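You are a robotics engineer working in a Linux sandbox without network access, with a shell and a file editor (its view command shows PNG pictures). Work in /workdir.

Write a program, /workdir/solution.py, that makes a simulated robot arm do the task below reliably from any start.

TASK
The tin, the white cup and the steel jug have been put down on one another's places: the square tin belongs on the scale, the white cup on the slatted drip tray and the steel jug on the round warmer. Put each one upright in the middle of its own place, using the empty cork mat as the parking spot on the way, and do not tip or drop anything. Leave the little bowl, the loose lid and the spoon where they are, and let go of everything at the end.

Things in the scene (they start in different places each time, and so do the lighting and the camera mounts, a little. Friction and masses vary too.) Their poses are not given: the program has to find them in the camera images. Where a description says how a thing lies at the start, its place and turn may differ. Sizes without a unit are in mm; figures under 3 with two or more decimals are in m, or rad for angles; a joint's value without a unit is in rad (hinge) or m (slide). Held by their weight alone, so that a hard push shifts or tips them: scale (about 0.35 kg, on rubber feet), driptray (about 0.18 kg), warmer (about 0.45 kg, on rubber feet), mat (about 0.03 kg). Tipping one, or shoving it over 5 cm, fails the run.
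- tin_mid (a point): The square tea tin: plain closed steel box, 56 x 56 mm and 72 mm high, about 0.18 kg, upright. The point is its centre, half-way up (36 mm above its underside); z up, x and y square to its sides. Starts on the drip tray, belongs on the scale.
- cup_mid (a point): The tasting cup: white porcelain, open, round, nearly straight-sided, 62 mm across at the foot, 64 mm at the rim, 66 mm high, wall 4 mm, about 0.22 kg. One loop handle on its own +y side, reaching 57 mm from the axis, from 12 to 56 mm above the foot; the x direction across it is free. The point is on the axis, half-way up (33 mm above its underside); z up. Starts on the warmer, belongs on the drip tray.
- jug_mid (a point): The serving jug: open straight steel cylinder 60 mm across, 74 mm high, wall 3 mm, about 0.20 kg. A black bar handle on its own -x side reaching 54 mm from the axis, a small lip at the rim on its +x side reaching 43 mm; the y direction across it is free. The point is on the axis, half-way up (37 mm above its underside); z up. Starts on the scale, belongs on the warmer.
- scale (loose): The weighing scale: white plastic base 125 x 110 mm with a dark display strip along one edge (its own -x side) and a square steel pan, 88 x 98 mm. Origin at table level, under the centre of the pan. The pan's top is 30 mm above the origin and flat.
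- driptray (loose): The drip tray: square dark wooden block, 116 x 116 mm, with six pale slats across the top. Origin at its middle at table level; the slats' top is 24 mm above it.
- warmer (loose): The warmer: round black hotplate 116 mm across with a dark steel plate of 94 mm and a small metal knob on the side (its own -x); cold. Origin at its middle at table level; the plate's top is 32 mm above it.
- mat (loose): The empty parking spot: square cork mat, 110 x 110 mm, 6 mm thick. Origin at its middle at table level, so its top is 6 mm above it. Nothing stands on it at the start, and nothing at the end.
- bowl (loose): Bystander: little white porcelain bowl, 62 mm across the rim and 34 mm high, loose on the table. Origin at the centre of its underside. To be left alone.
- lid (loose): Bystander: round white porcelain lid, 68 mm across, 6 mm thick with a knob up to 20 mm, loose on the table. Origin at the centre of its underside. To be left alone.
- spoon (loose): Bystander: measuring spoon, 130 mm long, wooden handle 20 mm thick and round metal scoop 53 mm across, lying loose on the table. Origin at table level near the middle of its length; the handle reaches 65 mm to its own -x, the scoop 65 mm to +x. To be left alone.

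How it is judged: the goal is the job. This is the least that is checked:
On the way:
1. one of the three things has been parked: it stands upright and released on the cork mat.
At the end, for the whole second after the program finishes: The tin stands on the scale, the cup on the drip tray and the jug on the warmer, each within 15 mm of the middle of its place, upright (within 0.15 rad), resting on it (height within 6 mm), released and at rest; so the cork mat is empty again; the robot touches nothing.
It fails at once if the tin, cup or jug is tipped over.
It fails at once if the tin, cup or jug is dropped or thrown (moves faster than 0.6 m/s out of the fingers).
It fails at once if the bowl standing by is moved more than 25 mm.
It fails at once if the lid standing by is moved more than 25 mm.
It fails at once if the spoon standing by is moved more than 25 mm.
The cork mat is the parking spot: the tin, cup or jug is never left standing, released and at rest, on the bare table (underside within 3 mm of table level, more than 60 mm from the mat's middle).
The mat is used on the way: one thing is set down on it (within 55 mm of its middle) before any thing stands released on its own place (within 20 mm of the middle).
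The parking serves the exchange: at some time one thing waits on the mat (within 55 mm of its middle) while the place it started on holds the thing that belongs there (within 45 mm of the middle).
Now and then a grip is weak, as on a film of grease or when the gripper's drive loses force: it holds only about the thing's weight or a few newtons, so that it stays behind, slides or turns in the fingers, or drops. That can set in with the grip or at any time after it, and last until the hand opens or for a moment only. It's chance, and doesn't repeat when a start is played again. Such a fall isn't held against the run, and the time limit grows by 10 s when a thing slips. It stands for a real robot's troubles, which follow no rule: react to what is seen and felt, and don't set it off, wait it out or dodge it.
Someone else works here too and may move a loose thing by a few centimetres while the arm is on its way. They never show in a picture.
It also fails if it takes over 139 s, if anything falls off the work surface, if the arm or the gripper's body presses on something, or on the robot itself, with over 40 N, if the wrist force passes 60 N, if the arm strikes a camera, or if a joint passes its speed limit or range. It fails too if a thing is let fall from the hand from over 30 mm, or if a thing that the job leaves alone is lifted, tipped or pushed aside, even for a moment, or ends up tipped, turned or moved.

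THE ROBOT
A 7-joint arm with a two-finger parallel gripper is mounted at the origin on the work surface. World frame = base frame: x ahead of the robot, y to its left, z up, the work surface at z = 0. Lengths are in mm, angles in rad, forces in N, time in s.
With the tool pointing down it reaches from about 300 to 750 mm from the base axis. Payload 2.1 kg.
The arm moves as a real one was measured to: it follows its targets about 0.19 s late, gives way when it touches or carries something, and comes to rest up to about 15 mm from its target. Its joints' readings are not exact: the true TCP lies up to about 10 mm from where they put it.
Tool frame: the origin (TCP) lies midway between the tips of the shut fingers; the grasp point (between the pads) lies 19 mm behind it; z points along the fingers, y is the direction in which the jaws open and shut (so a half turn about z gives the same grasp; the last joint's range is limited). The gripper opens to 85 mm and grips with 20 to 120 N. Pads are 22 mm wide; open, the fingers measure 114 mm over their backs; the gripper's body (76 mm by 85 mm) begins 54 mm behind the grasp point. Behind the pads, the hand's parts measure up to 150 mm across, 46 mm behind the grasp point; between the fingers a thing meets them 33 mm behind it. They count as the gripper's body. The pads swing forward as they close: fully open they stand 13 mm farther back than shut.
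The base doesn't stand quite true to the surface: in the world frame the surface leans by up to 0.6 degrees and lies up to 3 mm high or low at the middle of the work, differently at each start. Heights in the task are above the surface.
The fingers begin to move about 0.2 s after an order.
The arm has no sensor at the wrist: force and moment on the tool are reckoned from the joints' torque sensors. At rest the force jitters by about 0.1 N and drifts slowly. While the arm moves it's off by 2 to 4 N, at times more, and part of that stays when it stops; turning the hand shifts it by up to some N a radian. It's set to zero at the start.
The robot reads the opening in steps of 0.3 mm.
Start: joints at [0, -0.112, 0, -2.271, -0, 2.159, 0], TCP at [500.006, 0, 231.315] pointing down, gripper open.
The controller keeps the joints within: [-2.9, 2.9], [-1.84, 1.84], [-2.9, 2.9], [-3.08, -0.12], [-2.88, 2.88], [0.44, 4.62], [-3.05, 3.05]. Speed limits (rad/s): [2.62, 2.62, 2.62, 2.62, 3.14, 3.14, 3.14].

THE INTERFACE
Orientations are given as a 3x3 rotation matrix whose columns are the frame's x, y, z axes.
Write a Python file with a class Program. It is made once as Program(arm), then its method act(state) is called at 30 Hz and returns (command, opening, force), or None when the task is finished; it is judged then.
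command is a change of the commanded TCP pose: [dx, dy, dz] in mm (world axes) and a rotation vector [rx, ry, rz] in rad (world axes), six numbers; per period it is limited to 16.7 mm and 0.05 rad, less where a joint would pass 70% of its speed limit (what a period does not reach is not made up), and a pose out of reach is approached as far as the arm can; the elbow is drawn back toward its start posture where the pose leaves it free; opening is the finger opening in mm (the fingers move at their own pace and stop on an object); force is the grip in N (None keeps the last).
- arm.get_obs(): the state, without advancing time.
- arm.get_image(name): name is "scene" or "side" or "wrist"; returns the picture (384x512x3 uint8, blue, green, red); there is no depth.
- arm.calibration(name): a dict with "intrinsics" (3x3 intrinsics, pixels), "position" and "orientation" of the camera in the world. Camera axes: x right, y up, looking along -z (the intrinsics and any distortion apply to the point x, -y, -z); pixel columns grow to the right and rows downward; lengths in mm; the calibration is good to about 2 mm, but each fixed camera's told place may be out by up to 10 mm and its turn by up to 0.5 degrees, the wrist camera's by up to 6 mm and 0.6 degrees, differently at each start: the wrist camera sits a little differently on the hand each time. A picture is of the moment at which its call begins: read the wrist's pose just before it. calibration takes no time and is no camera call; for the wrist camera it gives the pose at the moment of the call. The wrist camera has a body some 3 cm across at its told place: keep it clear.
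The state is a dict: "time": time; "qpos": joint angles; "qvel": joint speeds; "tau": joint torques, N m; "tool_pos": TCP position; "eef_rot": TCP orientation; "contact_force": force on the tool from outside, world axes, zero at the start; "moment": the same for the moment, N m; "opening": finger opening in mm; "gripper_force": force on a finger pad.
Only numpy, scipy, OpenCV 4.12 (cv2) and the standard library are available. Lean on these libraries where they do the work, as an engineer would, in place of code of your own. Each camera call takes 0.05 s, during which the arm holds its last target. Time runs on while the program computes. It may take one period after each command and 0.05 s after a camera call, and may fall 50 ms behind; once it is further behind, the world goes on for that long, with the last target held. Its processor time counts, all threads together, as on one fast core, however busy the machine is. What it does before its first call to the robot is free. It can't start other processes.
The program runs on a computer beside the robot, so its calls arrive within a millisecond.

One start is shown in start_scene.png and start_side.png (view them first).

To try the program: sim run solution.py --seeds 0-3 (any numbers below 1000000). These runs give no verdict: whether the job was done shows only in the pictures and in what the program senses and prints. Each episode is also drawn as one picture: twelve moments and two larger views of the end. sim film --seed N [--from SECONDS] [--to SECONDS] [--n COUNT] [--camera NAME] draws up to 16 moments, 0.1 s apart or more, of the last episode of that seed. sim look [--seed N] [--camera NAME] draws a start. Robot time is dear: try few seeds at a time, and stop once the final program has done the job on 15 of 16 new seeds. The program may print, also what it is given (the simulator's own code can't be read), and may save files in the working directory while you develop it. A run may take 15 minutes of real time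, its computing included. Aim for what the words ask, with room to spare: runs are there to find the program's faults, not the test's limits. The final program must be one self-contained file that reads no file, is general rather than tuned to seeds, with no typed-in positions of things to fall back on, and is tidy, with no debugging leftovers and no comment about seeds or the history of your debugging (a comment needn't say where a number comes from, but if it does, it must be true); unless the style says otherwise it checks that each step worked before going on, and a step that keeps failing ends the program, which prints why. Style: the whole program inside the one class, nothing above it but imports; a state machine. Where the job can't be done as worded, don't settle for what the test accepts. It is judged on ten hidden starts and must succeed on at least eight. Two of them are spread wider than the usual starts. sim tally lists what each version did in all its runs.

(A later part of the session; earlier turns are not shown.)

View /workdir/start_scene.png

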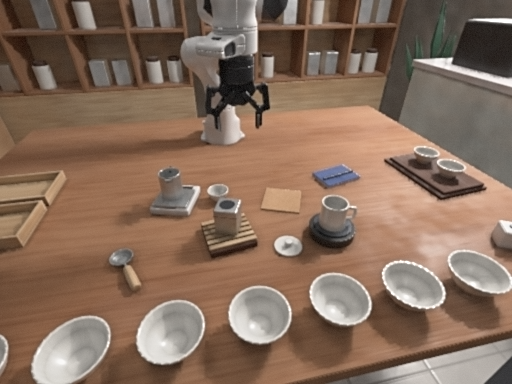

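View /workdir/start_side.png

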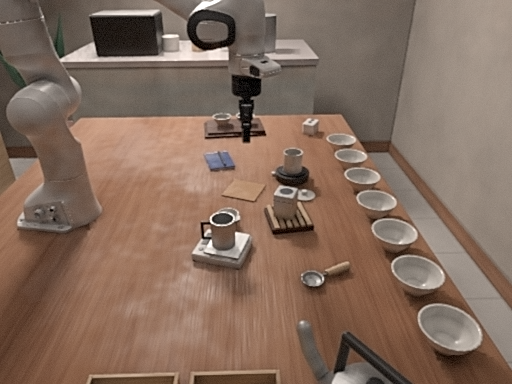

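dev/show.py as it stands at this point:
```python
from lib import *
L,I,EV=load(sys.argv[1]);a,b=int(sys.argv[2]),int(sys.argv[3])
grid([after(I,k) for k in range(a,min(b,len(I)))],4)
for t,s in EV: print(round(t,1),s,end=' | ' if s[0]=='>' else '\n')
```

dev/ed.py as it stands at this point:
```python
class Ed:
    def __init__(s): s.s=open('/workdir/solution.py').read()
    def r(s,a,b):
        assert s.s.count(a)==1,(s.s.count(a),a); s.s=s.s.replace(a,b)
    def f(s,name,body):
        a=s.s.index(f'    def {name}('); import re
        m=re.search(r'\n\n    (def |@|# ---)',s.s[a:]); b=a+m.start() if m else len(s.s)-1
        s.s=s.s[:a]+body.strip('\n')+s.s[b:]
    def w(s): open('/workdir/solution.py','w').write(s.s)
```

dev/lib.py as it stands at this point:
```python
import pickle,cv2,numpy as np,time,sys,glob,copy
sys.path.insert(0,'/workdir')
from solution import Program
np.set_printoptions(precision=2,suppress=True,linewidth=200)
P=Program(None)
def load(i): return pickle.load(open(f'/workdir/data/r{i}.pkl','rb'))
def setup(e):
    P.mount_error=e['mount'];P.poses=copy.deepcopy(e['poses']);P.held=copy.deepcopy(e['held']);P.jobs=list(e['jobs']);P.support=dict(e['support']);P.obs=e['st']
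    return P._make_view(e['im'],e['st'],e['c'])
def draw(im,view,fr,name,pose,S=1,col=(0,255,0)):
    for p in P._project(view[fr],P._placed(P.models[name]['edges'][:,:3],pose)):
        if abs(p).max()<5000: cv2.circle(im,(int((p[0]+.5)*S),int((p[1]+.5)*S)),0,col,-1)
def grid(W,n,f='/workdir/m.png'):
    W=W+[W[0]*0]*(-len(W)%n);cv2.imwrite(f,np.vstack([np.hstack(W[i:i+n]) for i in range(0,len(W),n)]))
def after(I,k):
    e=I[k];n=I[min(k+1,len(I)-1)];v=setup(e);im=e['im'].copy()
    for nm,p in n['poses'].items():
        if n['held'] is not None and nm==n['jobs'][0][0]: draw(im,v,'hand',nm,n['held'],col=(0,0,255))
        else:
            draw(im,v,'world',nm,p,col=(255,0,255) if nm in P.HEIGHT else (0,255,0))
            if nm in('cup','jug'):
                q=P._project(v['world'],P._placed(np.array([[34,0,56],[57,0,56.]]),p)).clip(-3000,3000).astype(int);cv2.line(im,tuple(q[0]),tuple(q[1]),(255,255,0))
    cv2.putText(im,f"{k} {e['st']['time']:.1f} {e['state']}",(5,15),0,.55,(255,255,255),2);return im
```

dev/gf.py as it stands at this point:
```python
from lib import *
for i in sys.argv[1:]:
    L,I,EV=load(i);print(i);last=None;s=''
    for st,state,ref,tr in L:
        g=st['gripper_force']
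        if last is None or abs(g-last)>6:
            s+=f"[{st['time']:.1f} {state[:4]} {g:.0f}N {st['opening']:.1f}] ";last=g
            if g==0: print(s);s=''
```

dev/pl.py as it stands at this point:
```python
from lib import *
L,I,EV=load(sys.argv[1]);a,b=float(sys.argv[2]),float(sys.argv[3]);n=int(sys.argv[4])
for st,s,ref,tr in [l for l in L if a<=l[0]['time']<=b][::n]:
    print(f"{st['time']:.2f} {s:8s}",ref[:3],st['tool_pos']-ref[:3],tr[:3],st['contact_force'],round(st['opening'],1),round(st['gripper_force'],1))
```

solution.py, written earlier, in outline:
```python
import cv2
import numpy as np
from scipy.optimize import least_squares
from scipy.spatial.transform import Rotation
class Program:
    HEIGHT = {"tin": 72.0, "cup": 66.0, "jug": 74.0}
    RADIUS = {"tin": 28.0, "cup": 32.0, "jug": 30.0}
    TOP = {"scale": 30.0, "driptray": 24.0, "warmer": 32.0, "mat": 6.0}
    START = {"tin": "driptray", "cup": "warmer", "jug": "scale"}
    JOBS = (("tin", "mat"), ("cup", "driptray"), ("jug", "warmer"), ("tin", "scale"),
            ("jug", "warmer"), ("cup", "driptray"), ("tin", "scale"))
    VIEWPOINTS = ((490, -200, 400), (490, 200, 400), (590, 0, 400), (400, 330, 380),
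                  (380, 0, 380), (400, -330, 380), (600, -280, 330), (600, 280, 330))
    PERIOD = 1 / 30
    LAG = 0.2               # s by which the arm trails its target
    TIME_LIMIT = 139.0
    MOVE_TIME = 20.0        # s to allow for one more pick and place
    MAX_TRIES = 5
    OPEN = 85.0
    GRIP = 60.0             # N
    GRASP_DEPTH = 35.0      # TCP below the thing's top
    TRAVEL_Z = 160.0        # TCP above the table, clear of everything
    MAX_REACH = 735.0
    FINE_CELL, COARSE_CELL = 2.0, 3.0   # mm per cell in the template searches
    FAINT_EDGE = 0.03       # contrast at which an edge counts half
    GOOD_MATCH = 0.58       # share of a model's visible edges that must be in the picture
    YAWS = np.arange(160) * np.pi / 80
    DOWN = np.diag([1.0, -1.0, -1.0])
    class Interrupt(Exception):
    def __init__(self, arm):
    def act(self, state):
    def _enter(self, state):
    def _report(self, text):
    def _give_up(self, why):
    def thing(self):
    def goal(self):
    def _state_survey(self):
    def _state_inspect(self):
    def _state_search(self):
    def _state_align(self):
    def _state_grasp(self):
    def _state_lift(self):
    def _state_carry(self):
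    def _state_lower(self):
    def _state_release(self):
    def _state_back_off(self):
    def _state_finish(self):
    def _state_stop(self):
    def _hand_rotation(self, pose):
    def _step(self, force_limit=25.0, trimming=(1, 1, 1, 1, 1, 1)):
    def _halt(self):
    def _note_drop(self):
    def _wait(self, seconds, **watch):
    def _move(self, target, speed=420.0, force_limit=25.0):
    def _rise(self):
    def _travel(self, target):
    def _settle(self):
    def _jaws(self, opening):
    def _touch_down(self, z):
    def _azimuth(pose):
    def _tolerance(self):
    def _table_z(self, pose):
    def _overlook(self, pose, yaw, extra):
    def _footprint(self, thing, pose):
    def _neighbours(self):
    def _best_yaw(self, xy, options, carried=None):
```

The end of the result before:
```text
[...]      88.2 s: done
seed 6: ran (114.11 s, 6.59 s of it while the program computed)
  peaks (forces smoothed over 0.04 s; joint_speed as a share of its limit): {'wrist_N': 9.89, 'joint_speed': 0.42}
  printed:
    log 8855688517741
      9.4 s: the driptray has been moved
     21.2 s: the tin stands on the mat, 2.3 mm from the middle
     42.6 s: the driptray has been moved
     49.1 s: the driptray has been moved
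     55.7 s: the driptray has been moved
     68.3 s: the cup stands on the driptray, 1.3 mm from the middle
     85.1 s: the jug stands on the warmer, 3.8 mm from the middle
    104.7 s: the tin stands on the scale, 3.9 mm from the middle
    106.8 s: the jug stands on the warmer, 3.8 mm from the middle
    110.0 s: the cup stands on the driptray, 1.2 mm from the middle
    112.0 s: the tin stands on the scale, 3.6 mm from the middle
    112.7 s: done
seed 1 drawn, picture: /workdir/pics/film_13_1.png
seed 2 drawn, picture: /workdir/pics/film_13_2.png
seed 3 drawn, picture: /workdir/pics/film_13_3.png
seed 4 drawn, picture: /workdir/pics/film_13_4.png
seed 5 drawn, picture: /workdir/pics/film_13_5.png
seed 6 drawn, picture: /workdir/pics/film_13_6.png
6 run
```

```bash
cd /workdir; python3 dev/show.py 8855688517741 2 26 | grep -o '[0-9.]* > [a-z_]*' | tr '\n' ' '; echo; for i in 9103727417696 1142102310988 1646066410985; do python3 dev/show.py $i 0 1 | grep -o '[0-9.]* > [a-z_]*' | tr '\n' ' '; echo; done;  python3 dev/show.py 8855688517741 2 26 >/dev/null
```

View /workdir/m.png

```text
4.8 > inspect 7.5 > align 9.4 > grasp 12.1 > lift 13.0 > carry 15.0 > lower 18.1 > release 20.2 > inspect 21.2 > inspect 24.6 > align 26.5 > grasp 29.2 > lift 30.1 > carry 35.1 > lower 39.6 > release 41.7 > inspect 42.6 > align 44.8 > grasp 47.2 > lift 48.1 > carry 49.1 > lower 52.8 > release 54.8 > inspect 55.7 > align 57.9 > grasp 60.3 > lift 61.2 > carry 62.3 > lower 65.3 > release 67.4 > inspect 68.3 > inspect 70.3 > align 73.5 > grasp 76.1 > lift 77.0 > carry 79.6 > lower 82.3 > release 84.3 > inspect 85.1 > inspect 88.3 > align 91.2 > grasp 94.0 > lift 94.9 > carry 97.9 > lower 101.6 > release 103.8 > inspect 104.7 > inspect 106.8 > inspect 110.0 > inspect 112.0 > finish 112.7 > done 
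4.7 > inspect 7.9 > align 9.8 > grasp 12.7 > lift 13.6 > carry 17.4 > lower 21.0 > release 23.1 > inspect 24.0 > inspect 26.0 > align 28.7 > grasp 30.9 > lift 31.9 > carry 33.8 > lower 36.5 > release 38.5 > inspect 39.3 > inspect 45.4 > align 49.9 > grasp 53.6 > lift 54.5 > carry 58.6 > lower 62.1 > release 64.1 > inspect 65.0 > inspect 66.8 > align 69.2 > grasp 71.6 > lift 72.5 > carry 74.5 > lower 77.7 > release 79.8 > inspect 80.7 > inspect 83.6 > inspect 84.9 > inspect 87.5 > finish 88.2 > done 
4.8 > inspect 6.5 > align 8.8 > grasp 11.3 > lift 12.2 > carry 14.2 > lower 16.6 > release 18.7 > inspect 19.6 > inspect 21.9 > align 25.2 > grasp 27.4 > lift 28.4 > carry 30.5 > lower 33.6 > release 35.6 > inspect 36.5 > inspect 39.7 > align 44.1 > grasp 47.2 > lift 48.1 > carry 54.2 > lower 57.7 > release 59.7 > inspect 60.6 > inspect 62.8 > align 64.8 > grasp 67.6 > lift 68.5 > carry 72.0 > lower 75.2 > release 77.2 > inspect 78.1 > inspect 82.5 > inspect 84.0 > inspect 87.1 > finish 87.9 > done 
4.8 > inspect 6.5 > align 8.1 > grasp 10.9 > lift 11.8 > carry 13.8 > lower 16.4 > release 18.5 > inspect 19.4 > inspect 21.8 > align 25.1 > grasp 27.3 > lift 28.2 > carry 30.2 > lower 34.0 > release 36.0 > inspect 37.0 > inspect 39.7 > align 43.6 > grasp 46.3 > lift 47.2 > carry 49.9 > lower 52.5 > release 54.5 > inspect 55.4 > inspect 57.6 > align 59.8 > grasp 62.6 > lift 63.5 > carry 69.2 > lower 74.1 > release 76.2 > inspect 77.1 > inspect 79.3 > inspect 80.8 > inspect 83.5 > finish 84.2 > done
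```

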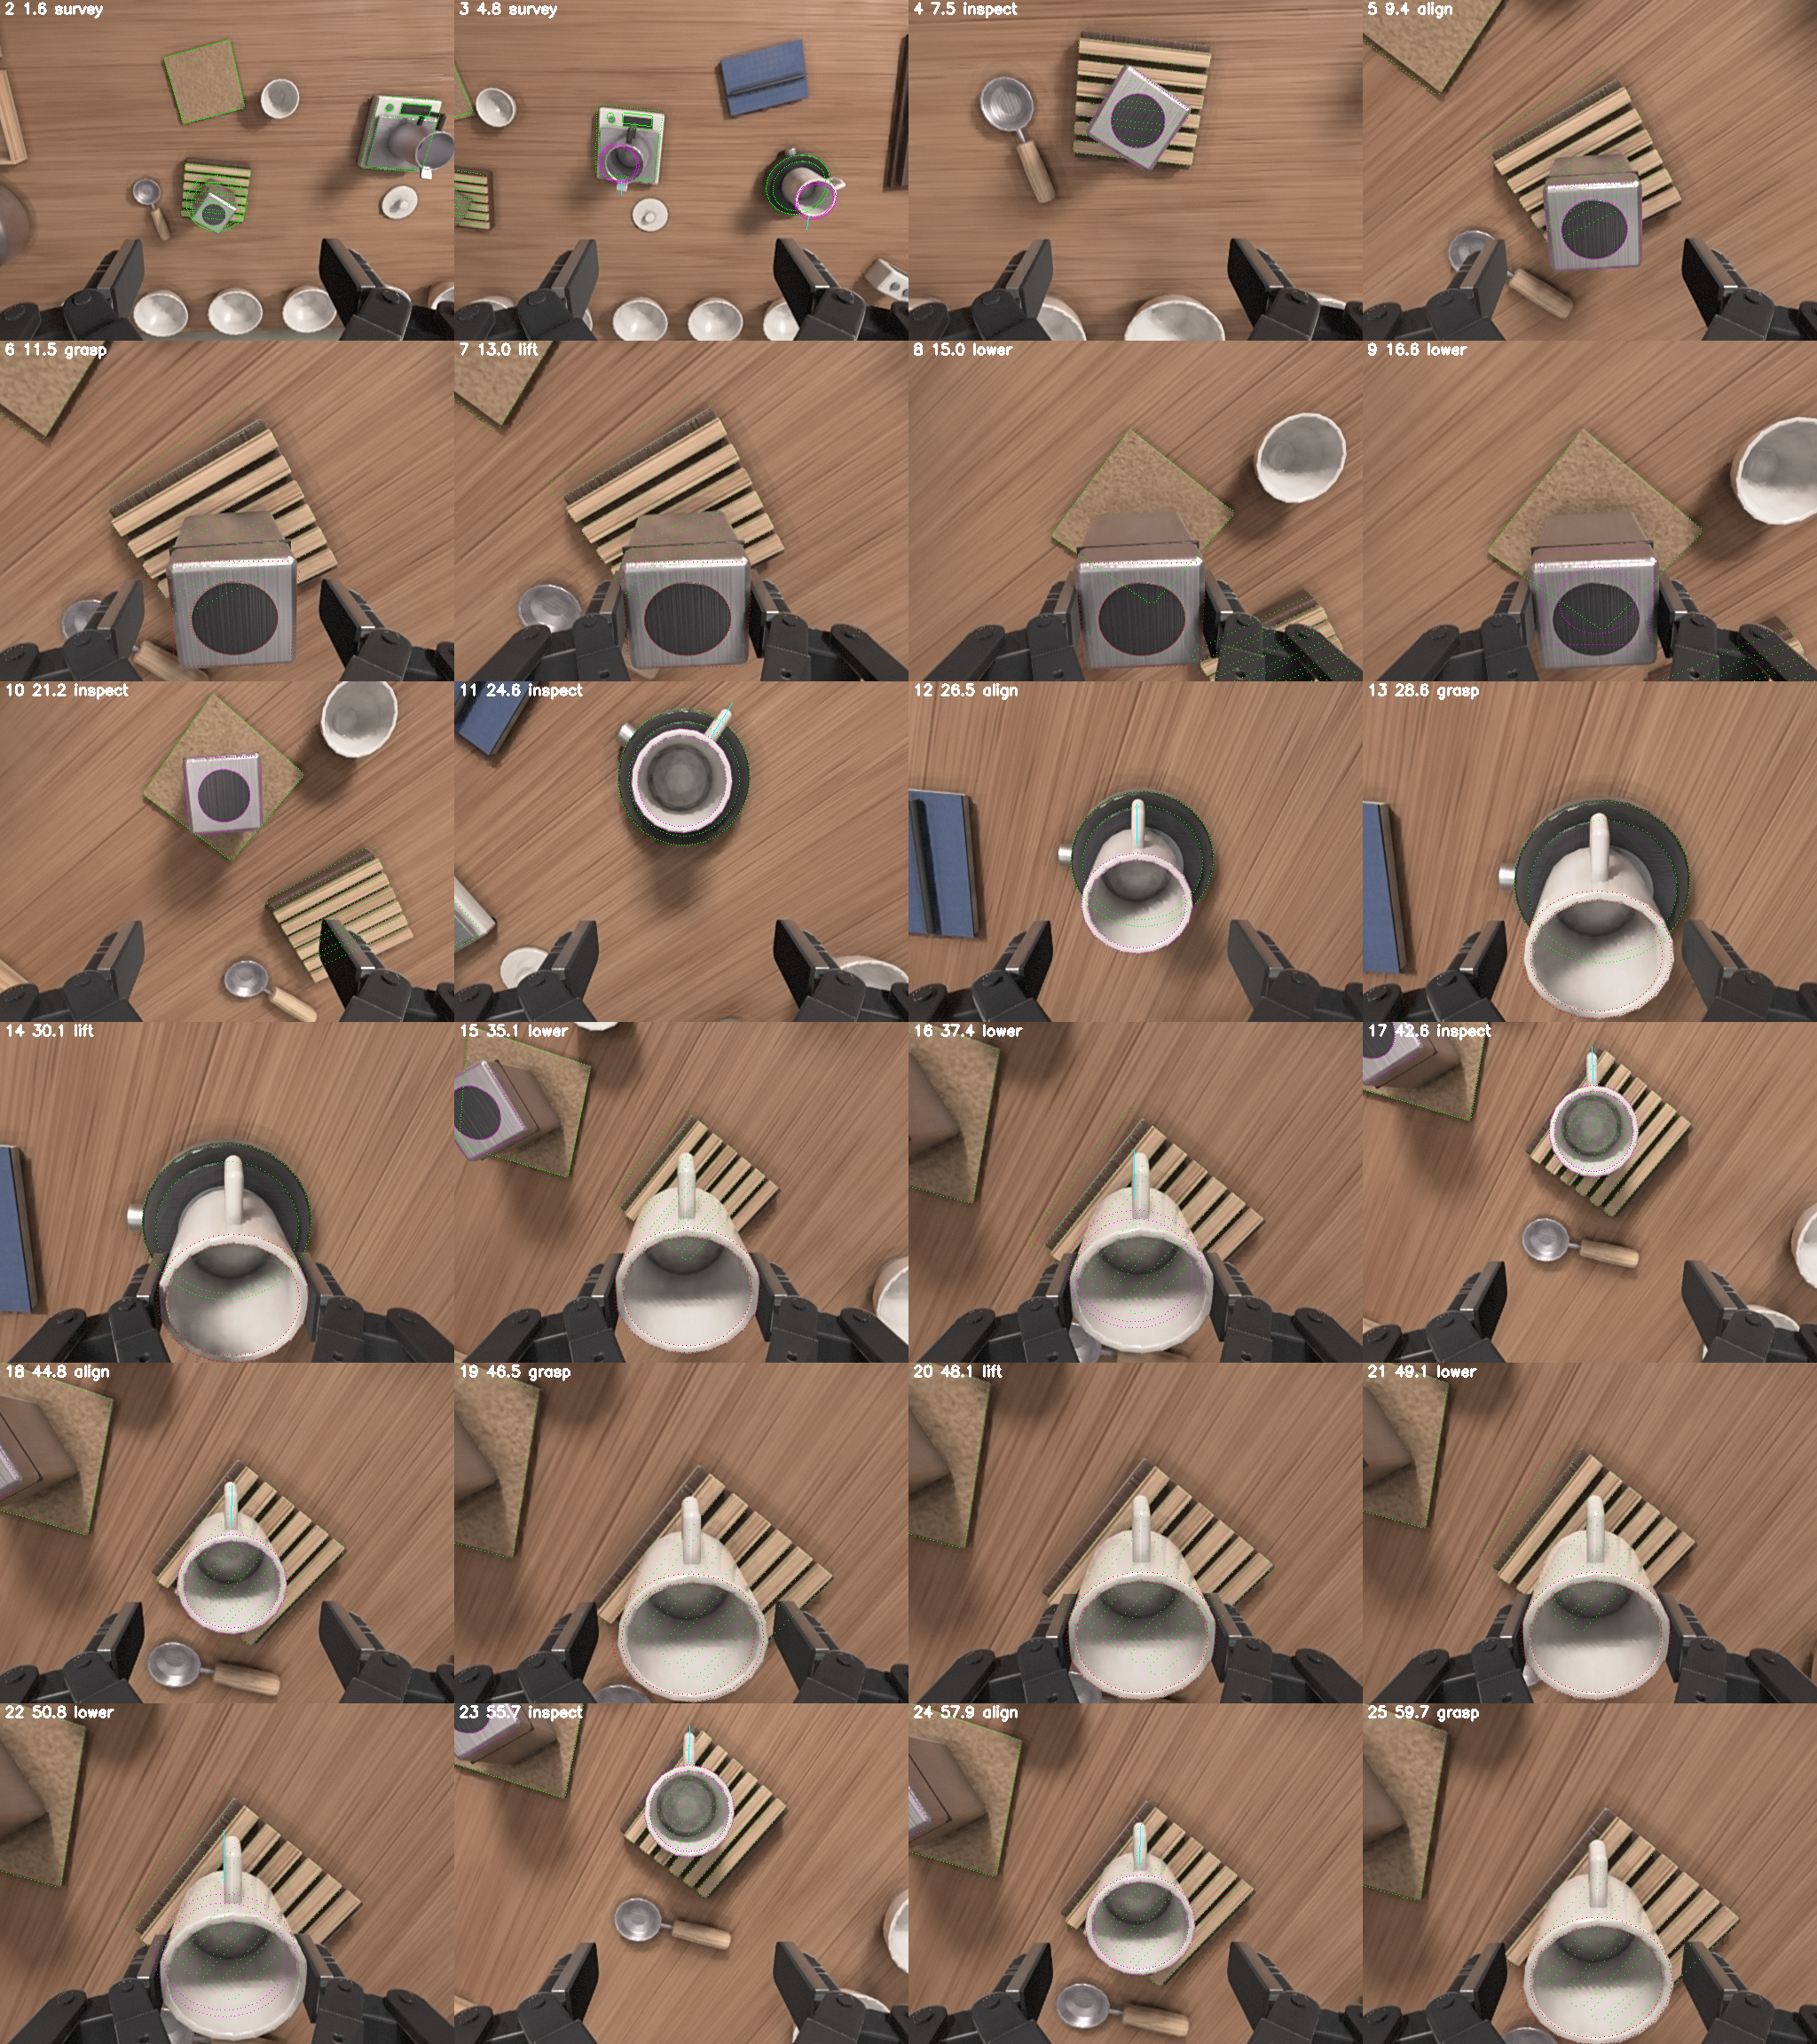

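```bash
cd /workdir; cat > dev/e4.py <<'E'
from ed import Ed
e=Ed()
e.r('"driptray": (24, np.pi, plain, slats)','"driptray": (24, np.pi, [(0.2, 0, 0), (0, 0.1, 0)], slats)')
e.w()
E
python3 dev/e4.py; cat > dev/t5.py <<'E'
from lib import *
for i in sys.argv[1:]:
    L,I,EV=load(i);print(i)
    for k,e in enumerate(I):
        v=setup(e)
        if e['state'] not in('inspect','align','lower'):continue
        n=P.thing;pl=P.goal if e['state']=='lower' else P.support[n]
        if pl!='driptray':continue
        if P.held is None:P._locate_thing(v,n)
        old=I[-1]['poses'][pl];cl=P._unobstructed(v)
        r=[P._refine(v,'world',pl,cl,old+np.r_[P._spin(old[3])[:,0]*d,0,0],(6,6,4,.1,0),(6,3,2)) for d in(-18,0,18)]
        print(k,e['state'],n,[f"{x[1]:.2f} {x[2]:.2f} {(x[1]-.65)*x[2]:.3f}" for x in r])
E
python3 dev/t5.py 8855688517741 9103727417696 1142102310988 7270392510986
cat > dev/t6.py <<'E'
from lib import *
W=[]
for i in sys.argv[1:]:
    L,I,EV=load(i);print(i)
    for k,e in enumerate(I[:-1]):
        v=setup(e);n=P.thing
        if e['state'] in('inspect','align','lower') and (P.goal=='scale' and (e['state']=='lower' or P.support[n]=='scale') or P.support[n]=='scale' and e['state']!='lower'):
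            print(k,e['state'],n,I[k+1]['poses']['scale'],I[k+1]['poses'][n],e['held'],e['st']['tool_pos'])
            if n=='tin' and len(W)<12:W.append(after(I,k))
grid(W,4)
E
python3 dev/t6.py 7270392510986 3667300010990 1142102310988
```

View /workdir/m.png

```text
8855688517741
4 inspect tin ['0.55 0.49 -0.051', '0.74 0.51 0.046', '0.56 0.60 -0.052']
5 align tin ['0.53 0.34 -0.042', '0.65 0.46 -0.000', '0.51 0.58 -0.080']
15 lower cup ['0.42 0.44 -0.100', '0.58 0.50 -0.035', '0.48 0.59 -0.102']
16 lower cup ['0.43 0.29 -0.062', '0.57 0.34 -0.027', '0.45 0.46 -0.092']
 42.6 s: the driptray has been moved
17 inspect cup ['0.51 0.63 -0.089', '0.68 0.54 0.015', '0.54 0.52 -0.059']
18 align cup ['0.37 0.46 -0.128', '0.58 0.40 -0.029', '0.44 0.44 -0.093']
21 lower cup ['0.49 0.35 -0.056', '0.62 0.46 -0.012', '0.49 0.57 -0.089']
22 lower cup ['0.44 0.29 -0.062', '0.58 0.34 -0.025', '0.45 0.46 -0.091']
 55.7 s: the driptray has been moved
23 inspect cup ['0.50 0.63 -0.094', '0.67 0.54 0.012', '0.53 0.53 -0.064']
24 align cup ['0.37 0.47 -0.129', '0.58 0.41 -0.030', '0.45 0.44 -0.090']
27 lower cup ['0.50 0.38 -0.057', '0.63 0.48 -0.012', '0.50 0.58 -0.089']
28 lower cup ['0.50 0.33 -0.049', '0.64 0.45 -0.004', '0.50 0.56 -0.084']
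29 inspect cup ['0.51 0.53 -0.073', '0.73 0.53 0.044', '0.56 0.57 -0.050']
45 inspect cup ['0.51 0.54 -0.077', '0.72 0.53 0.038', '0.56 0.57 -0.051']
9103727417696
4 inspect tin ['0.57 0.45 -0.037', '0.79 0.49 0.069', '0.58 0.61 -0.042']
5 align tin ['0.67 0.34 0.007', '0.78 0.46 0.060', '0.56 0.59 -0.052']
15 lower cup ['0.71 0.25 0.016', '0.75 0.40 0.040', '0.52 0.54 -0.071']
16 lower cup ['0.70 0.30 0.014', '0.75 0.45 0.045', '0.54 0.59 -0.066']
17 inspect cup ['0.55 0.52 -0.050', '0.75 0.54 0.054', '0.56 0.63 -0.059']
34 inspect cup ['0.52 0.50 -0.064', '0.71 0.54 0.032', '0.53 0.64 -0.079']
1142102310988
4 inspect tin ['0.50 0.54 -0.082', '0.68 0.50 0.017', '0.49 0.52 -0.081']
5 align tin ['0.46 0.36 -0.067', '0.65 0.41 0.002', '0.44 0.51 -0.105']
15 lower cup ['0.51 0.34 -0.050', '0.68 0.36 0.011', '0.49 0.43 -0.069']
16 lower cup ['0.52 0.36 -0.045', '0.69 0.40 0.018', '0.50 0.48 -0.071']
17 inspect cup ['0.51 0.54 -0.074', '0.71 0.53 0.029', '0.52 0.57 -0.072']
33 inspect cup ['0.49 0.55 -0.090', '0.67 0.55 0.013', '0.50 0.59 -0.085']
7270392510986
4 inspect tin ['0.54 0.49 -0.056', '0.80 0.49 0.071', '0.58 0.55 -0.039']
5 align tin ['0.57 0.34 -0.028', '0.70 0.46 0.025', '0.50 0.57 -0.085']
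15 lower cup ['0.63 0.28 -0.006', '0.67 0.45 0.009', '0.49 0.61 -0.099']
16 lower cup ['0.62 0.25 -0.007', '0.66 0.41 0.002', '0.47 0.58 -0.105']
17 inspect cup ['0.54 0.54 -0.059', '0.74 0.54 0.051', '0.59 0.61 -0.038']
33 inspect cup ['0.55 0.54 -0.053', '0.76 0.54 0.058', '0.57 0.59 -0.049']
7270392510986
18 inspect jug [715.17 -25.86   6.9    5.97   0.  ] [715.65 -23.47  37.44   2.36   0.  ] None [729.39 -51.68 165.41]
19 align jug [715.7  -25.17   5.65   5.97   0.  ] [715.99 -23.53  37.11   2.36   0.  ] None [716.38 -24.31 125.45]
29 lower tin [715.54 -25.77   5.72   5.96   0.  ] [ 571.34 -412.83   11.39    1.28    0.  ] [ -0.83   0.06 -36.24   0.     0.  ] [709.41 -22.88 103.4 ]
30 lower tin [715.42 -25.56   5.87   5.97   0.  ] [719.08 -26.92  35.87  -0.37   0.  ] [ -0.88  -0.05 -35.99   0.     0.  ] [714.28 -26.12  86.71]
31 inspect tin [715.38 -25.93   6.9    5.97   0.  ] [721.26 -27.98  36.39   1.26   0.  ] None [725.4  -47.18 168.08]
3667300010990
19 inspect jug [ 509.   -179.35    4.73    0.09    0.  ] [ 506.74 -173.69   33.68    3.5     0.  ] None [ 552.6  -148.4   163.68]
20 align jug [ 508.31 -179.02    1.11    0.08    0.  ] [ 507.02 -173.05   32.5     3.5     0.  ] None [ 507.44 -174.4   122.69]
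30 lower tin [ 508.24 -179.1     0.29    0.08    0.  ] [ 346.93 -322.06    4.56    1.28    0.  ] [ -3.43  -0.05 -31.86   0.     0.  ] [ 503.98 -175.55   92.94]
31 lower tin [ 507.94 -177.97    1.99    0.09    0.  ] [ 510.39 -179.38   31.99   -0.22    0.  ] [ -3.7   -0.12 -37.82   0.     0.  ] [ 510.77 -179.17   80.93]
32 inspect tin [ 507.42 -179.53    3.54    0.08    0.  ] [ 512.47 -181.54   34.48    1.41    0.  ] None [ 564.64 -190.67  161.84]
1142102310988
18 inspect jug [ 449.36 -401.29   12.27    5.97    0.  ] [ 452.21 -393.29   40.99    2.51    0.  ] None [ 483.8  -362.04  161.97]
19 align jug [ 448.57 -401.03   11.26    5.97    0.  ] [ 452.06 -393.13   40.5     2.51    0.  ] None [ 453.11 -393.27  128.24]
29 lower tin [ 448.72 -400.92    9.99    5.97    0.  ] [591.48  -9.38  16.95   0.35   0.  ] [ -2.35  -0.16 -35.86   0.     0.  ] [ 442.25 -402.48  109.24]
30 lower tin [ 448.67 -401.03    9.92    5.97    0.  ] [ 452.41 -402.1    39.92   -0.06    0.  ] [ -1.95  -0.17 -36.28   0.     0.  ] [ 451.18 -400.41   91.7 ]
31 inspect tin [ 448.06 -402.4    11.6     5.97    0.  ] [ 452.34 -404.26   42.21    1.47    0.  ] None [ 510.44 -400.56  169.52]
```

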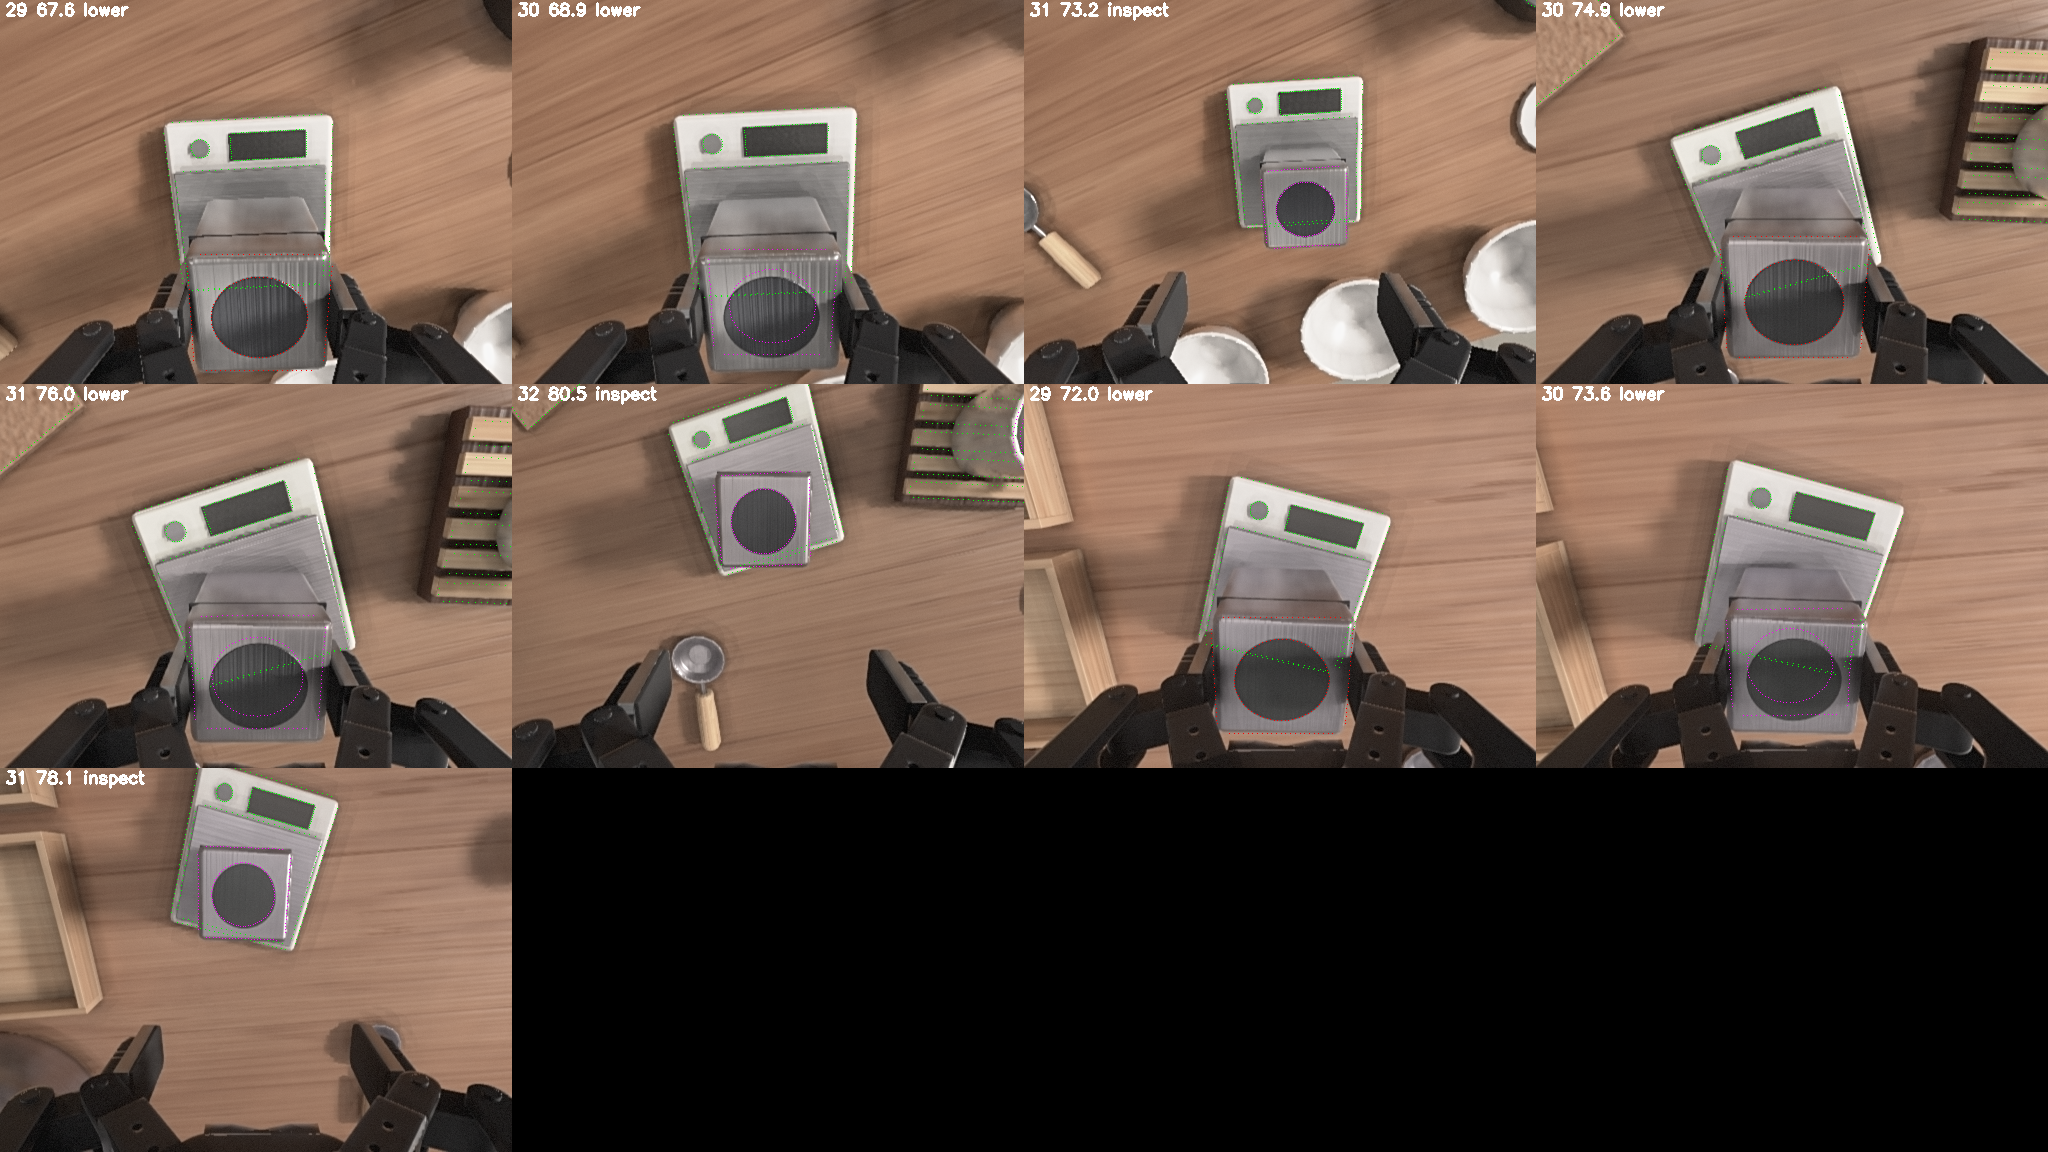

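```bash
cd /workdir; cat > dev/e5.py <<'E'
from ed import Ed
e=Ed()
e.r('[(0.2, 0, 0), (0, 0.1, 0)], slats)','[(0.5, 0, 0), (0, 0.3, 0)], slats)')
e.r('''        if match < self.GOOD_MATCH or visible < 0.2:
''','''        if name == "driptray":
            pose, match, visible = self._refine(view, "world", name, clear,
                                                self._count_slats(view, clear, pose), spread)
        if match < self.GOOD_MATCH or visible < 0.2:
''')
e.r('''    def _support_at(''','''    def _count_slats(self, view, clear, pose):
        """Shift the tray's pose by whole slats until its six lie on the real ones."""
        pitch = 18.0
        across = np.array([0, -11, -9, -7, 7, 9, 11])
        points = self._placed(np.array([(pitch * (k - 4.5) + x, y, self.TOP["driptray"])
                                        for k in range(10) for y in range(-52, 53, 4)
                                        for x in across]), pose)
        light = self._sample(view, points)[:, 0].reshape(10, -1, 7)
        seen = self._visible(clear, self._project(view["world"], points)).reshape(10, -1, 7).all(2)
        gaps = np.maximum(light[..., 1:4].min(2), light[..., 4:].min(2))
        evidence = ((np.clip((light[..., 0] - gaps) / 0.4, 0, 1) - 0.45) * seen).sum(1)
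        shifts = np.arange(-2, 3)
        totals = np.convolve(evidence, np.ones(6), "valid") - np.abs(shifts)
        return pose + np.r_[self._spin(pose[3])[:, 0] * pitch * shifts[totals.argmax()], 0, 0]

    def _support_at(''')
e.r('''        col, row = np.clip(np.round(pixels), 0, np.array(clear.shape[::-1]) - 1).astype(int).T
        keep = clear[row, col] > 0
''','''        keep = self._visible(clear, pixels)
''')
e.r('''    def _body(self''','''    @staticmethod
    def _visible(mask, pixels):
        col, row = np.clip(np.round(pixels), 0, np.array(mask.shape[::-1]) - 1).astype(int).T
        return mask[row, col] > 0

    def _body(self''')
e.w()
E
python3 dev/e5.py; cat > dev/t5.py <<'E'
from lib import *
import solution
cv=np.convolve
def spy(a,b,m):
    r=cv(a,b,m); spy.r=r; return r
np.convolve=spy
for i in sys.argv[1:]:
    L,I,EV=load(i);print(i)
    for k,e in enumerate(I):
        v=setup(e)
        if e['state'] not in('inspect','align','lower'):continue
        n=P.thing;pl=P.goal if e['state']=='lower' else P.support[n]
        if pl!='driptray':continue
        if P.held is None:P._locate_thing(v,n)
        ok=P._locate_place(v,pl)
        print(k,e['state'],n,ok,P.poses[pl]-I[-1]['poses'][pl],spy.r,round(P._refine(v,'world',pl,P._unobstructed(v),P.poses[pl],(0,)*5,())[1],2))
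E
python3 dev/t5.py 8855688517741 9103727417696 1142102310988 7270392510986; python3 dev/gf.py 3667300010990;python3 dev/pl.py 3667300010990 74.6 78.3 3; python3 dev/pl.py 7270392510986 68.7 71 3
```

```text
8855688517741
4 inspect tin True [ 0.49 -0.23  0.12 -0.    0.  ] [-8.64  6.96 26.4  14.26 13.16] 0.87
5 align tin True [-0.02  1.41  0.49 -0.    0.  ] [ 3.35 11.15 28.6  15.74  3.17] 0.74
 35.1 s: the driptray has been moved
15 lower cup True [-0.1   1.55  1.94 -0.    0.  ] [11.57 18.85 28.58 12.21 -4.07] 0.67
 37.4 s: the driptray has been moved
16 lower cup True [0.07 2.29 1.18 0.   0.  ] [ 13.35  18.35   4.68 -10.56 -22.82] 0.71
 42.6 s: the driptray has been moved
17 inspect cup True [-0.15  0.27  0.34  0.    0.  ] [ 5.86 18.1  31.4  12.08 -5.94] 0.78
18 align cup True [0.07 2.   1.41 0.   0.  ] [ 1.59 10.25 22.    8.76 -6.43] 0.67
21 lower cup True [ 0.46  1.98  0.79 -0.    0.  ] [ 6.49 12.54 30.99 17.4   2.65] 0.71
 50.8 s: the driptray has been moved
22 lower cup True [0.21 2.34 1.1  0.   0.  ] [ 13.46  18.45   4.8  -10.57 -22.86] 0.72
 55.7 s: the driptray has been moved
23 inspect cup True [-0.11  0.24  0.23  0.    0.  ] [ 5.45 17.55 30.76 11.36 -5.93] 0.78
24 align cup True [0.03 1.95 1.45 0.   0.  ] [ 1.74 10.25 22.    8.66 -6.62] 0.67
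27 lower cup True [ 0.44  1.91  0.69 -0.    0.  ] [ 7.81 13.54 31.99 18.38  2.94] 0.71
28 lower cup True [0.6  2.1  0.34 0.   0.  ] [ 6.58 11.9  28.8  15.56  0.42] 0.75
29 inspect cup True [-0.13  0.17  0.1   0.    0.  ] [-7.56  6.18 28.6  16.3   4.27] 0.85
45 inspect cup True [ 0.    0.   -0.02  0.    0.  ] [-7.27  6.71 29.15 19.89 15.37] 0.85
9103727417696
4 inspect tin True [-0.02 -0.22  0.    0.    0.  ] [-0.68 14.37 31.9  16.47  3.18] 0.92
5 align tin True [ 0.21  0.65 -0.29 -0.    0.  ] [ 3.86 11.95 28.6  13.7   1.32] 0.92
15 lower cup True [ 0.66  0.82  0.83 -0.    0.  ] [ 9.59 12.89 21.29  7.49 -5.32] 0.89
16 lower cup True [ 0.57  0.75  0.61 -0.    0.  ] [ 9.05 13.   26.68 13.43  0.69] 0.89
17 inspect cup True [ 0.67 -0.08  0.21 -0.    0.  ] [-4.83 11.4  30.24 14.87  2.67] 0.89
34 inspect cup True [-0.    0.   -0.01 -0.    0.  ] [-3.18 12.95 30.73 15.32  2.35] 0.85
1142102310988
4 inspect tin True [ 0.15 -0.16 -0.14  0.    0.  ] [-8.15  4.45 23.04  5.07 -1.31] 0.91
5 align tin True [-0.44  1.37  0.83  0.    0.  ] [ 5.33 11.85 22.17  5.74 -8.53] 0.89
15 lower cup True [-0.12  1.47 -0.28 -0.    0.  ] [ 2.76 11.45 22.01  6.9  -6.7 ] 0.91
16 lower cup True [-0.38  1.67 -0.1  -0.    0.  ] [ 4.84 14.31 26.07 10.38 -3.59] 0.91
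17 inspect cup True [ 0.98  0.96  0.15 -0.    0.  ] [-9.08  5.9  26.68  9.69 -3.55] 0.91
33 inspect cup True [-0.  0.  0. -0.  0.] [-10.51   4.75  25.93  11.62   9.77] 0.89
7270392510986
4 inspect tin True [-0.3  -0.34  0.29  0.    0.  ] [-5.22  8.88 23.1   8.07 -2.8 ] 0.93
5 align tin True [-0.62  0.72  0.96 -0.    0.  ] [ 7.62 13.86 30.8  15.91  3.35] 0.86
15 lower cup True [-0.44  0.69  0.09 -0.    0.  ] [ 6.6  13.75 26.07 13.92  4.34] 0.83
16 lower cup True [-0.77  0.97  0.35 -0.    0.  ] [ 4.4  11.   22.85 10.7   0.77] 0.84
17 inspect cup True [-0.13  0.1  -0.37 -0.    0.  ] [-5.32 10.55 31.14 14.76 12.01] 0.87
33 inspect cup True [ 0. -0.  0. -0.  0.] [-5.58 10.15 29.15 12.15  9.4 ] 0.9
3667300010990
[0.0 surv 0N 85.5] 
[12.3 gras 65N 55.5] [21.2 rele 0N 59.1] 
[34.0 gras 68N 61.1] [41.8 rele 0N 64.8] 
[50.9 gras 64N 59.4] [60.2 rele 0N 62.8] 
[71.7 gras 65N 55.5] [74.0 carr 74N 55.2] [74.0 carr 34N 55.5] [74.1 carr 20N 55.8] [74.2 carr 72N 54.9] [77.8 rele 0N 58.3] 
74.60 carry    [ 508.31 -179.02   95.24] [-6.14  5.04 -0.9 ] [-5.09  0.72  1.37] [ 1.32 -1.87 -3.21] 54.9 71.7
74.70 carry    [ 508.31 -179.02   95.24] [-4.32  5.27 -1.82] [-4.93  0.53  1.42] [ 0.27 -1.16 -2.85] 54.9 71.7
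74.80 carry    [ 508.31 -179.02   95.24] [-4.15  4.26 -2.27] [-4.59  0.15  1.61] [-0.12 -1.37 -2.29] 54.9 71.7
75.34 lower    [ 508.68 -179.09   93.88] [-4.26  2.67 -0.1 ] [-3.83 -0.42  1.84] [-0.1  -1.3  -3.82] 54.9 71.7
75.44 lower    [ 510.9  -179.57   85.72] [-6.48  3.12  8.03] [-2.83 -1.05  1.84] [-0.2  -1.22 -3.63] 54.9 71.7
75.54 lower    [ 511.88 -179.78   82.11] [-7.25  2.99 10.75] [-1.92 -1.58  1.84] [-1.22 -1.26 -2.98] 54.9 71.7
75.64 lower    [ 511.88 -179.78   82.11] [-6.82  2.62  7.29] [-0.79 -2.09  1.84] [-1.05 -0.59 -3.25] 54.9 71.8
75.74 lower    [ 511.88 -179.78   82.11] [-5.98  2.38  2.9 ] [ 0.54 -2.62  1.84] [-2.09 -1.89 -2.89] 54.9 71.8
75.84 lower    [ 511.88 -179.78   82.11] [-4.53  1.93 -0.08] [ 1.7  -3.1   1.85] [-0.49 -2.97 -3.9 ] 54.9 71.8
75.94 lower    [ 511.88 -179.78   82.11] [-2.72  1.27 -1.23] [ 2.44 -3.43  2.06] [-1.43 -2.18 -4.1 ] 54.9 71.8
76.04 lower    [ 511.58 -178.63   81.51] [-0.82 -0.53 -0.58] [ 2.78 -3.6   2.24] [-1.28 -1.91 -3.11] 54.9 71.8
76.59 lower    [ 511.58 -178.63   79.71] [ 0.88 -1.24  2.22] [ 2.57 -3.31  2.24] [-0.12 -0.27 -3.44] 54.9 71.8
76.69 lower    [ 511.58 -178.63   77.91] [ 0.91 -0.95  3.86] [ 2.35 -3.05  2.24] [-0.17 -0.37 -3.44] 54.9 71.8
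76.79 lower    [ 511.58 -178.63   76.11] [ 0.74 -0.41  4.93] [ 2.16 -2.91  2.24] [ 0.06 -0.87 -3.4 ] 54.9 71.8
76.89 lower    [ 511.58 -178.63   74.31] [0.28 0.11 5.44] [ 2.05 -2.89  2.24] [-0.3  -0.58 -3.41] 54.9 71.8
76.99 lower    [ 511.58 -178.63   72.51] [-0.38  0.41  5.64] [ 2.09 -2.97  2.24] [ 0.14 -0.68 -2.48] 54.9 71.9
77.09 lower    [ 511.58 -178.63   70.71] [-0.42  0.27  5.84] [ 2.2  -3.05  2.24] [ 0.4  -0.24 -1.88] 54.9 71.9
77.19 lower    [ 511.58 -178.63   68.91] [ 0.37 -0.25  6.52] [ 2.19 -3.04  2.24] [ 0.41  0.25 -1.14] 54.9 72.1
77.29 lower    [ 511.58 -178.63   67.11] [ 1.48 -0.85  8.29] [ 1.92 -2.89  2.24] [ 0.36 -0.67 -2.62] 54.9 72.1
77.39 lower    [ 511.58 -178.63   65.31] [ 2.19 -1.19 10.05] [ 1.47 -2.64  2.24] [-1.01 -0.66  0.45] 54.9 72.4
77.49 lower    [ 511.58 -178.63   63.51] [ 2.47 -1.28 11.82] [ 0.93 -2.35  2.24] [-1.71 -0.34  2.54] 54.9 72.6
77.65 release  [ 511.58 -178.63   73.32] [ 2.78 -1.36  1.98] [ 0.93 -2.35  2.24] [-2.78 -1.22  4.65] 54.9 73.0
77.75 release  [ 511.58 -178.63   73.32] [ 2.86 -1.39  2.14] [ 0.93 -2.35  2.24] [-1.27 -1.38 -0.59] 54.9 72.3
77.85 release  [ 511.58 -178.63   73.32] [ 2.76 -1.44  2.06] [ 0.93 -2.35  2.24] [-0.72 -1.74 -2.26] 63.1 0.0
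77.95 release  [ 511.58 -178.63   73.32] [ 2.67 -1.75  2.05] [ 0.93 -2.35  2.24] [-1.82 -1.62 -2.71] 77.0 0.0
78.05 release  [ 511.58 -178.63   73.32] [ 2.58 -1.99  2.04] [ 0.93 -2.35  2.24] [-1.21 -1.45 -2.86] 84.9 0.0
78.15 release  [ 511.58 -178.63   73.32] [ 2.54 -2.1   2.03] [ 0.93 -2.35  2.24] [-1.28 -1.38 -2.59] 84.9 0.0
78.25 release  [ 511.58 -178.63   73.83] [ 2.51 -2.15  1.5 ] [ 0.33 -1.84  1.76] [-1.29 -1.44 -2.81] 84.9 0.0
68.70 lower    [716.38 -26.04  85.72] [-4.7   0.15 -1.18] [ 5.58 -2.33  3.45] [-0.33 -0.12 -0.63] 55.5 65.5
68.80 lower    [716.38 -26.04  85.72] [-3.35  0.03 -0.13] [ 6.47 -2.34  3.57] [-1.07 -0.55 -1.67] 55.5 65.5
68.90 lower    [716.2  -25.83  85.12] [-1.92 -0.3   1.59] [ 7.03 -2.33  3.5 ] [-0.17 -1.76 -2.4 ] 55.5 65.5
69.45 lower    [716.2  -25.83  83.32] [-0.14 -0.66  4.05] [ 7.07 -2.18  3.5 ] [-0.23 -2.37 -3.09] 55.5 65.5
69.55 lower    [716.2  -25.83  81.52] [ 0.35 -0.67  5.69] [ 7.03 -2.02  3.5 ] [-0.51 -2.22 -3.42] 55.5 65.5
69.65 lower    [716.2  -25.83  79.72] [ 1.09 -0.68  6.62] [ 6.84 -1.86  3.5 ] [-1.64 -1.55 -2.42] 55.5 65.5
69.75 lower    [716.2  -25.83  77.92] [ 1.73 -0.69  6.82] [ 6.48 -1.69  3.5 ] [-1.72 -1.51 -1.29] 55.5 65.5
69.85 lower    [716.2  -25.83  76.12] [ 2.21 -0.72  6.64] [ 6.   -1.53  3.5 ] [-0.48 -1.63 -1.73] 55.5 65.5
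69.95 lower    [716.2  -25.83  74.32] [ 2.54 -0.78  6.43] [ 5.44 -1.36  3.5 ] [-1.89 -1.37 -1.56] 55.5 65.5
70.05 lower    [716.2  -25.83  72.52] [ 2.77 -0.85  6.35] [ 4.81 -1.16  3.5 ] [-1.21 -1.93 -1.79] 55.5 65.5
70.15 lower    [716.2  -25.83  70.72] [ 2.93 -0.92  6.42] [ 4.14 -0.95  3.5 ] [-0.56 -1.28 -1.86] 55.5 65.5
70.25 lower    [716.2  -25.83  68.92] [ 3.41 -1.13  8.  ] [ 3.36 -0.7   3.5 ] [-1.83 -1.33  1.32] 55.5 65.8
70.35 lower    [716.2  -25.83  67.12] [ 3.44 -1.15  9.74] [ 2.56 -0.43  3.5 ] [-1.73 -1.09  2.64] 55.5 65.9
70.45 release  [716.2  -25.83  74.79] [ 3.55 -1.15  2.  ] [ 2.02 -0.25  3.5 ] [-2.41 -1.25  3.81] 55.5 66.0
70.55 release  [716.2  -25.83  74.79] [ 3.73 -1.16  2.04] [ 2.02 -0.25  3.5 ] [-1.73 -1.08  4.07] 55.5 66.1
70.65 release  [716.2  -25.83  74.79] [ 3.76 -1.13  2.12] [ 2.02 -0.25  3.5 ] [-0.6  -1.61  2.09] 55.5 65.8
70.75 release  [716.2  -25.83  74.79] [ 3.67 -1.14  2.  ] [ 2.02 -0.25  3.5 ] [-0.75 -1.51  1.91] 68.5 0.0
70.85 release  [716.2  -25.83  74.79] [ 3.67 -1.17  1.99] [ 2.02 -0.25  3.5 ] [-0.66 -1.51  2.12] 81.8 0.0
70.95 release  [716.2  -25.83  74.79] [ 3.67 -1.21  1.99] [ 2.02 -0.25  3.5 ] [-0.75 -1.5   2.52] 84.9 0.0
```

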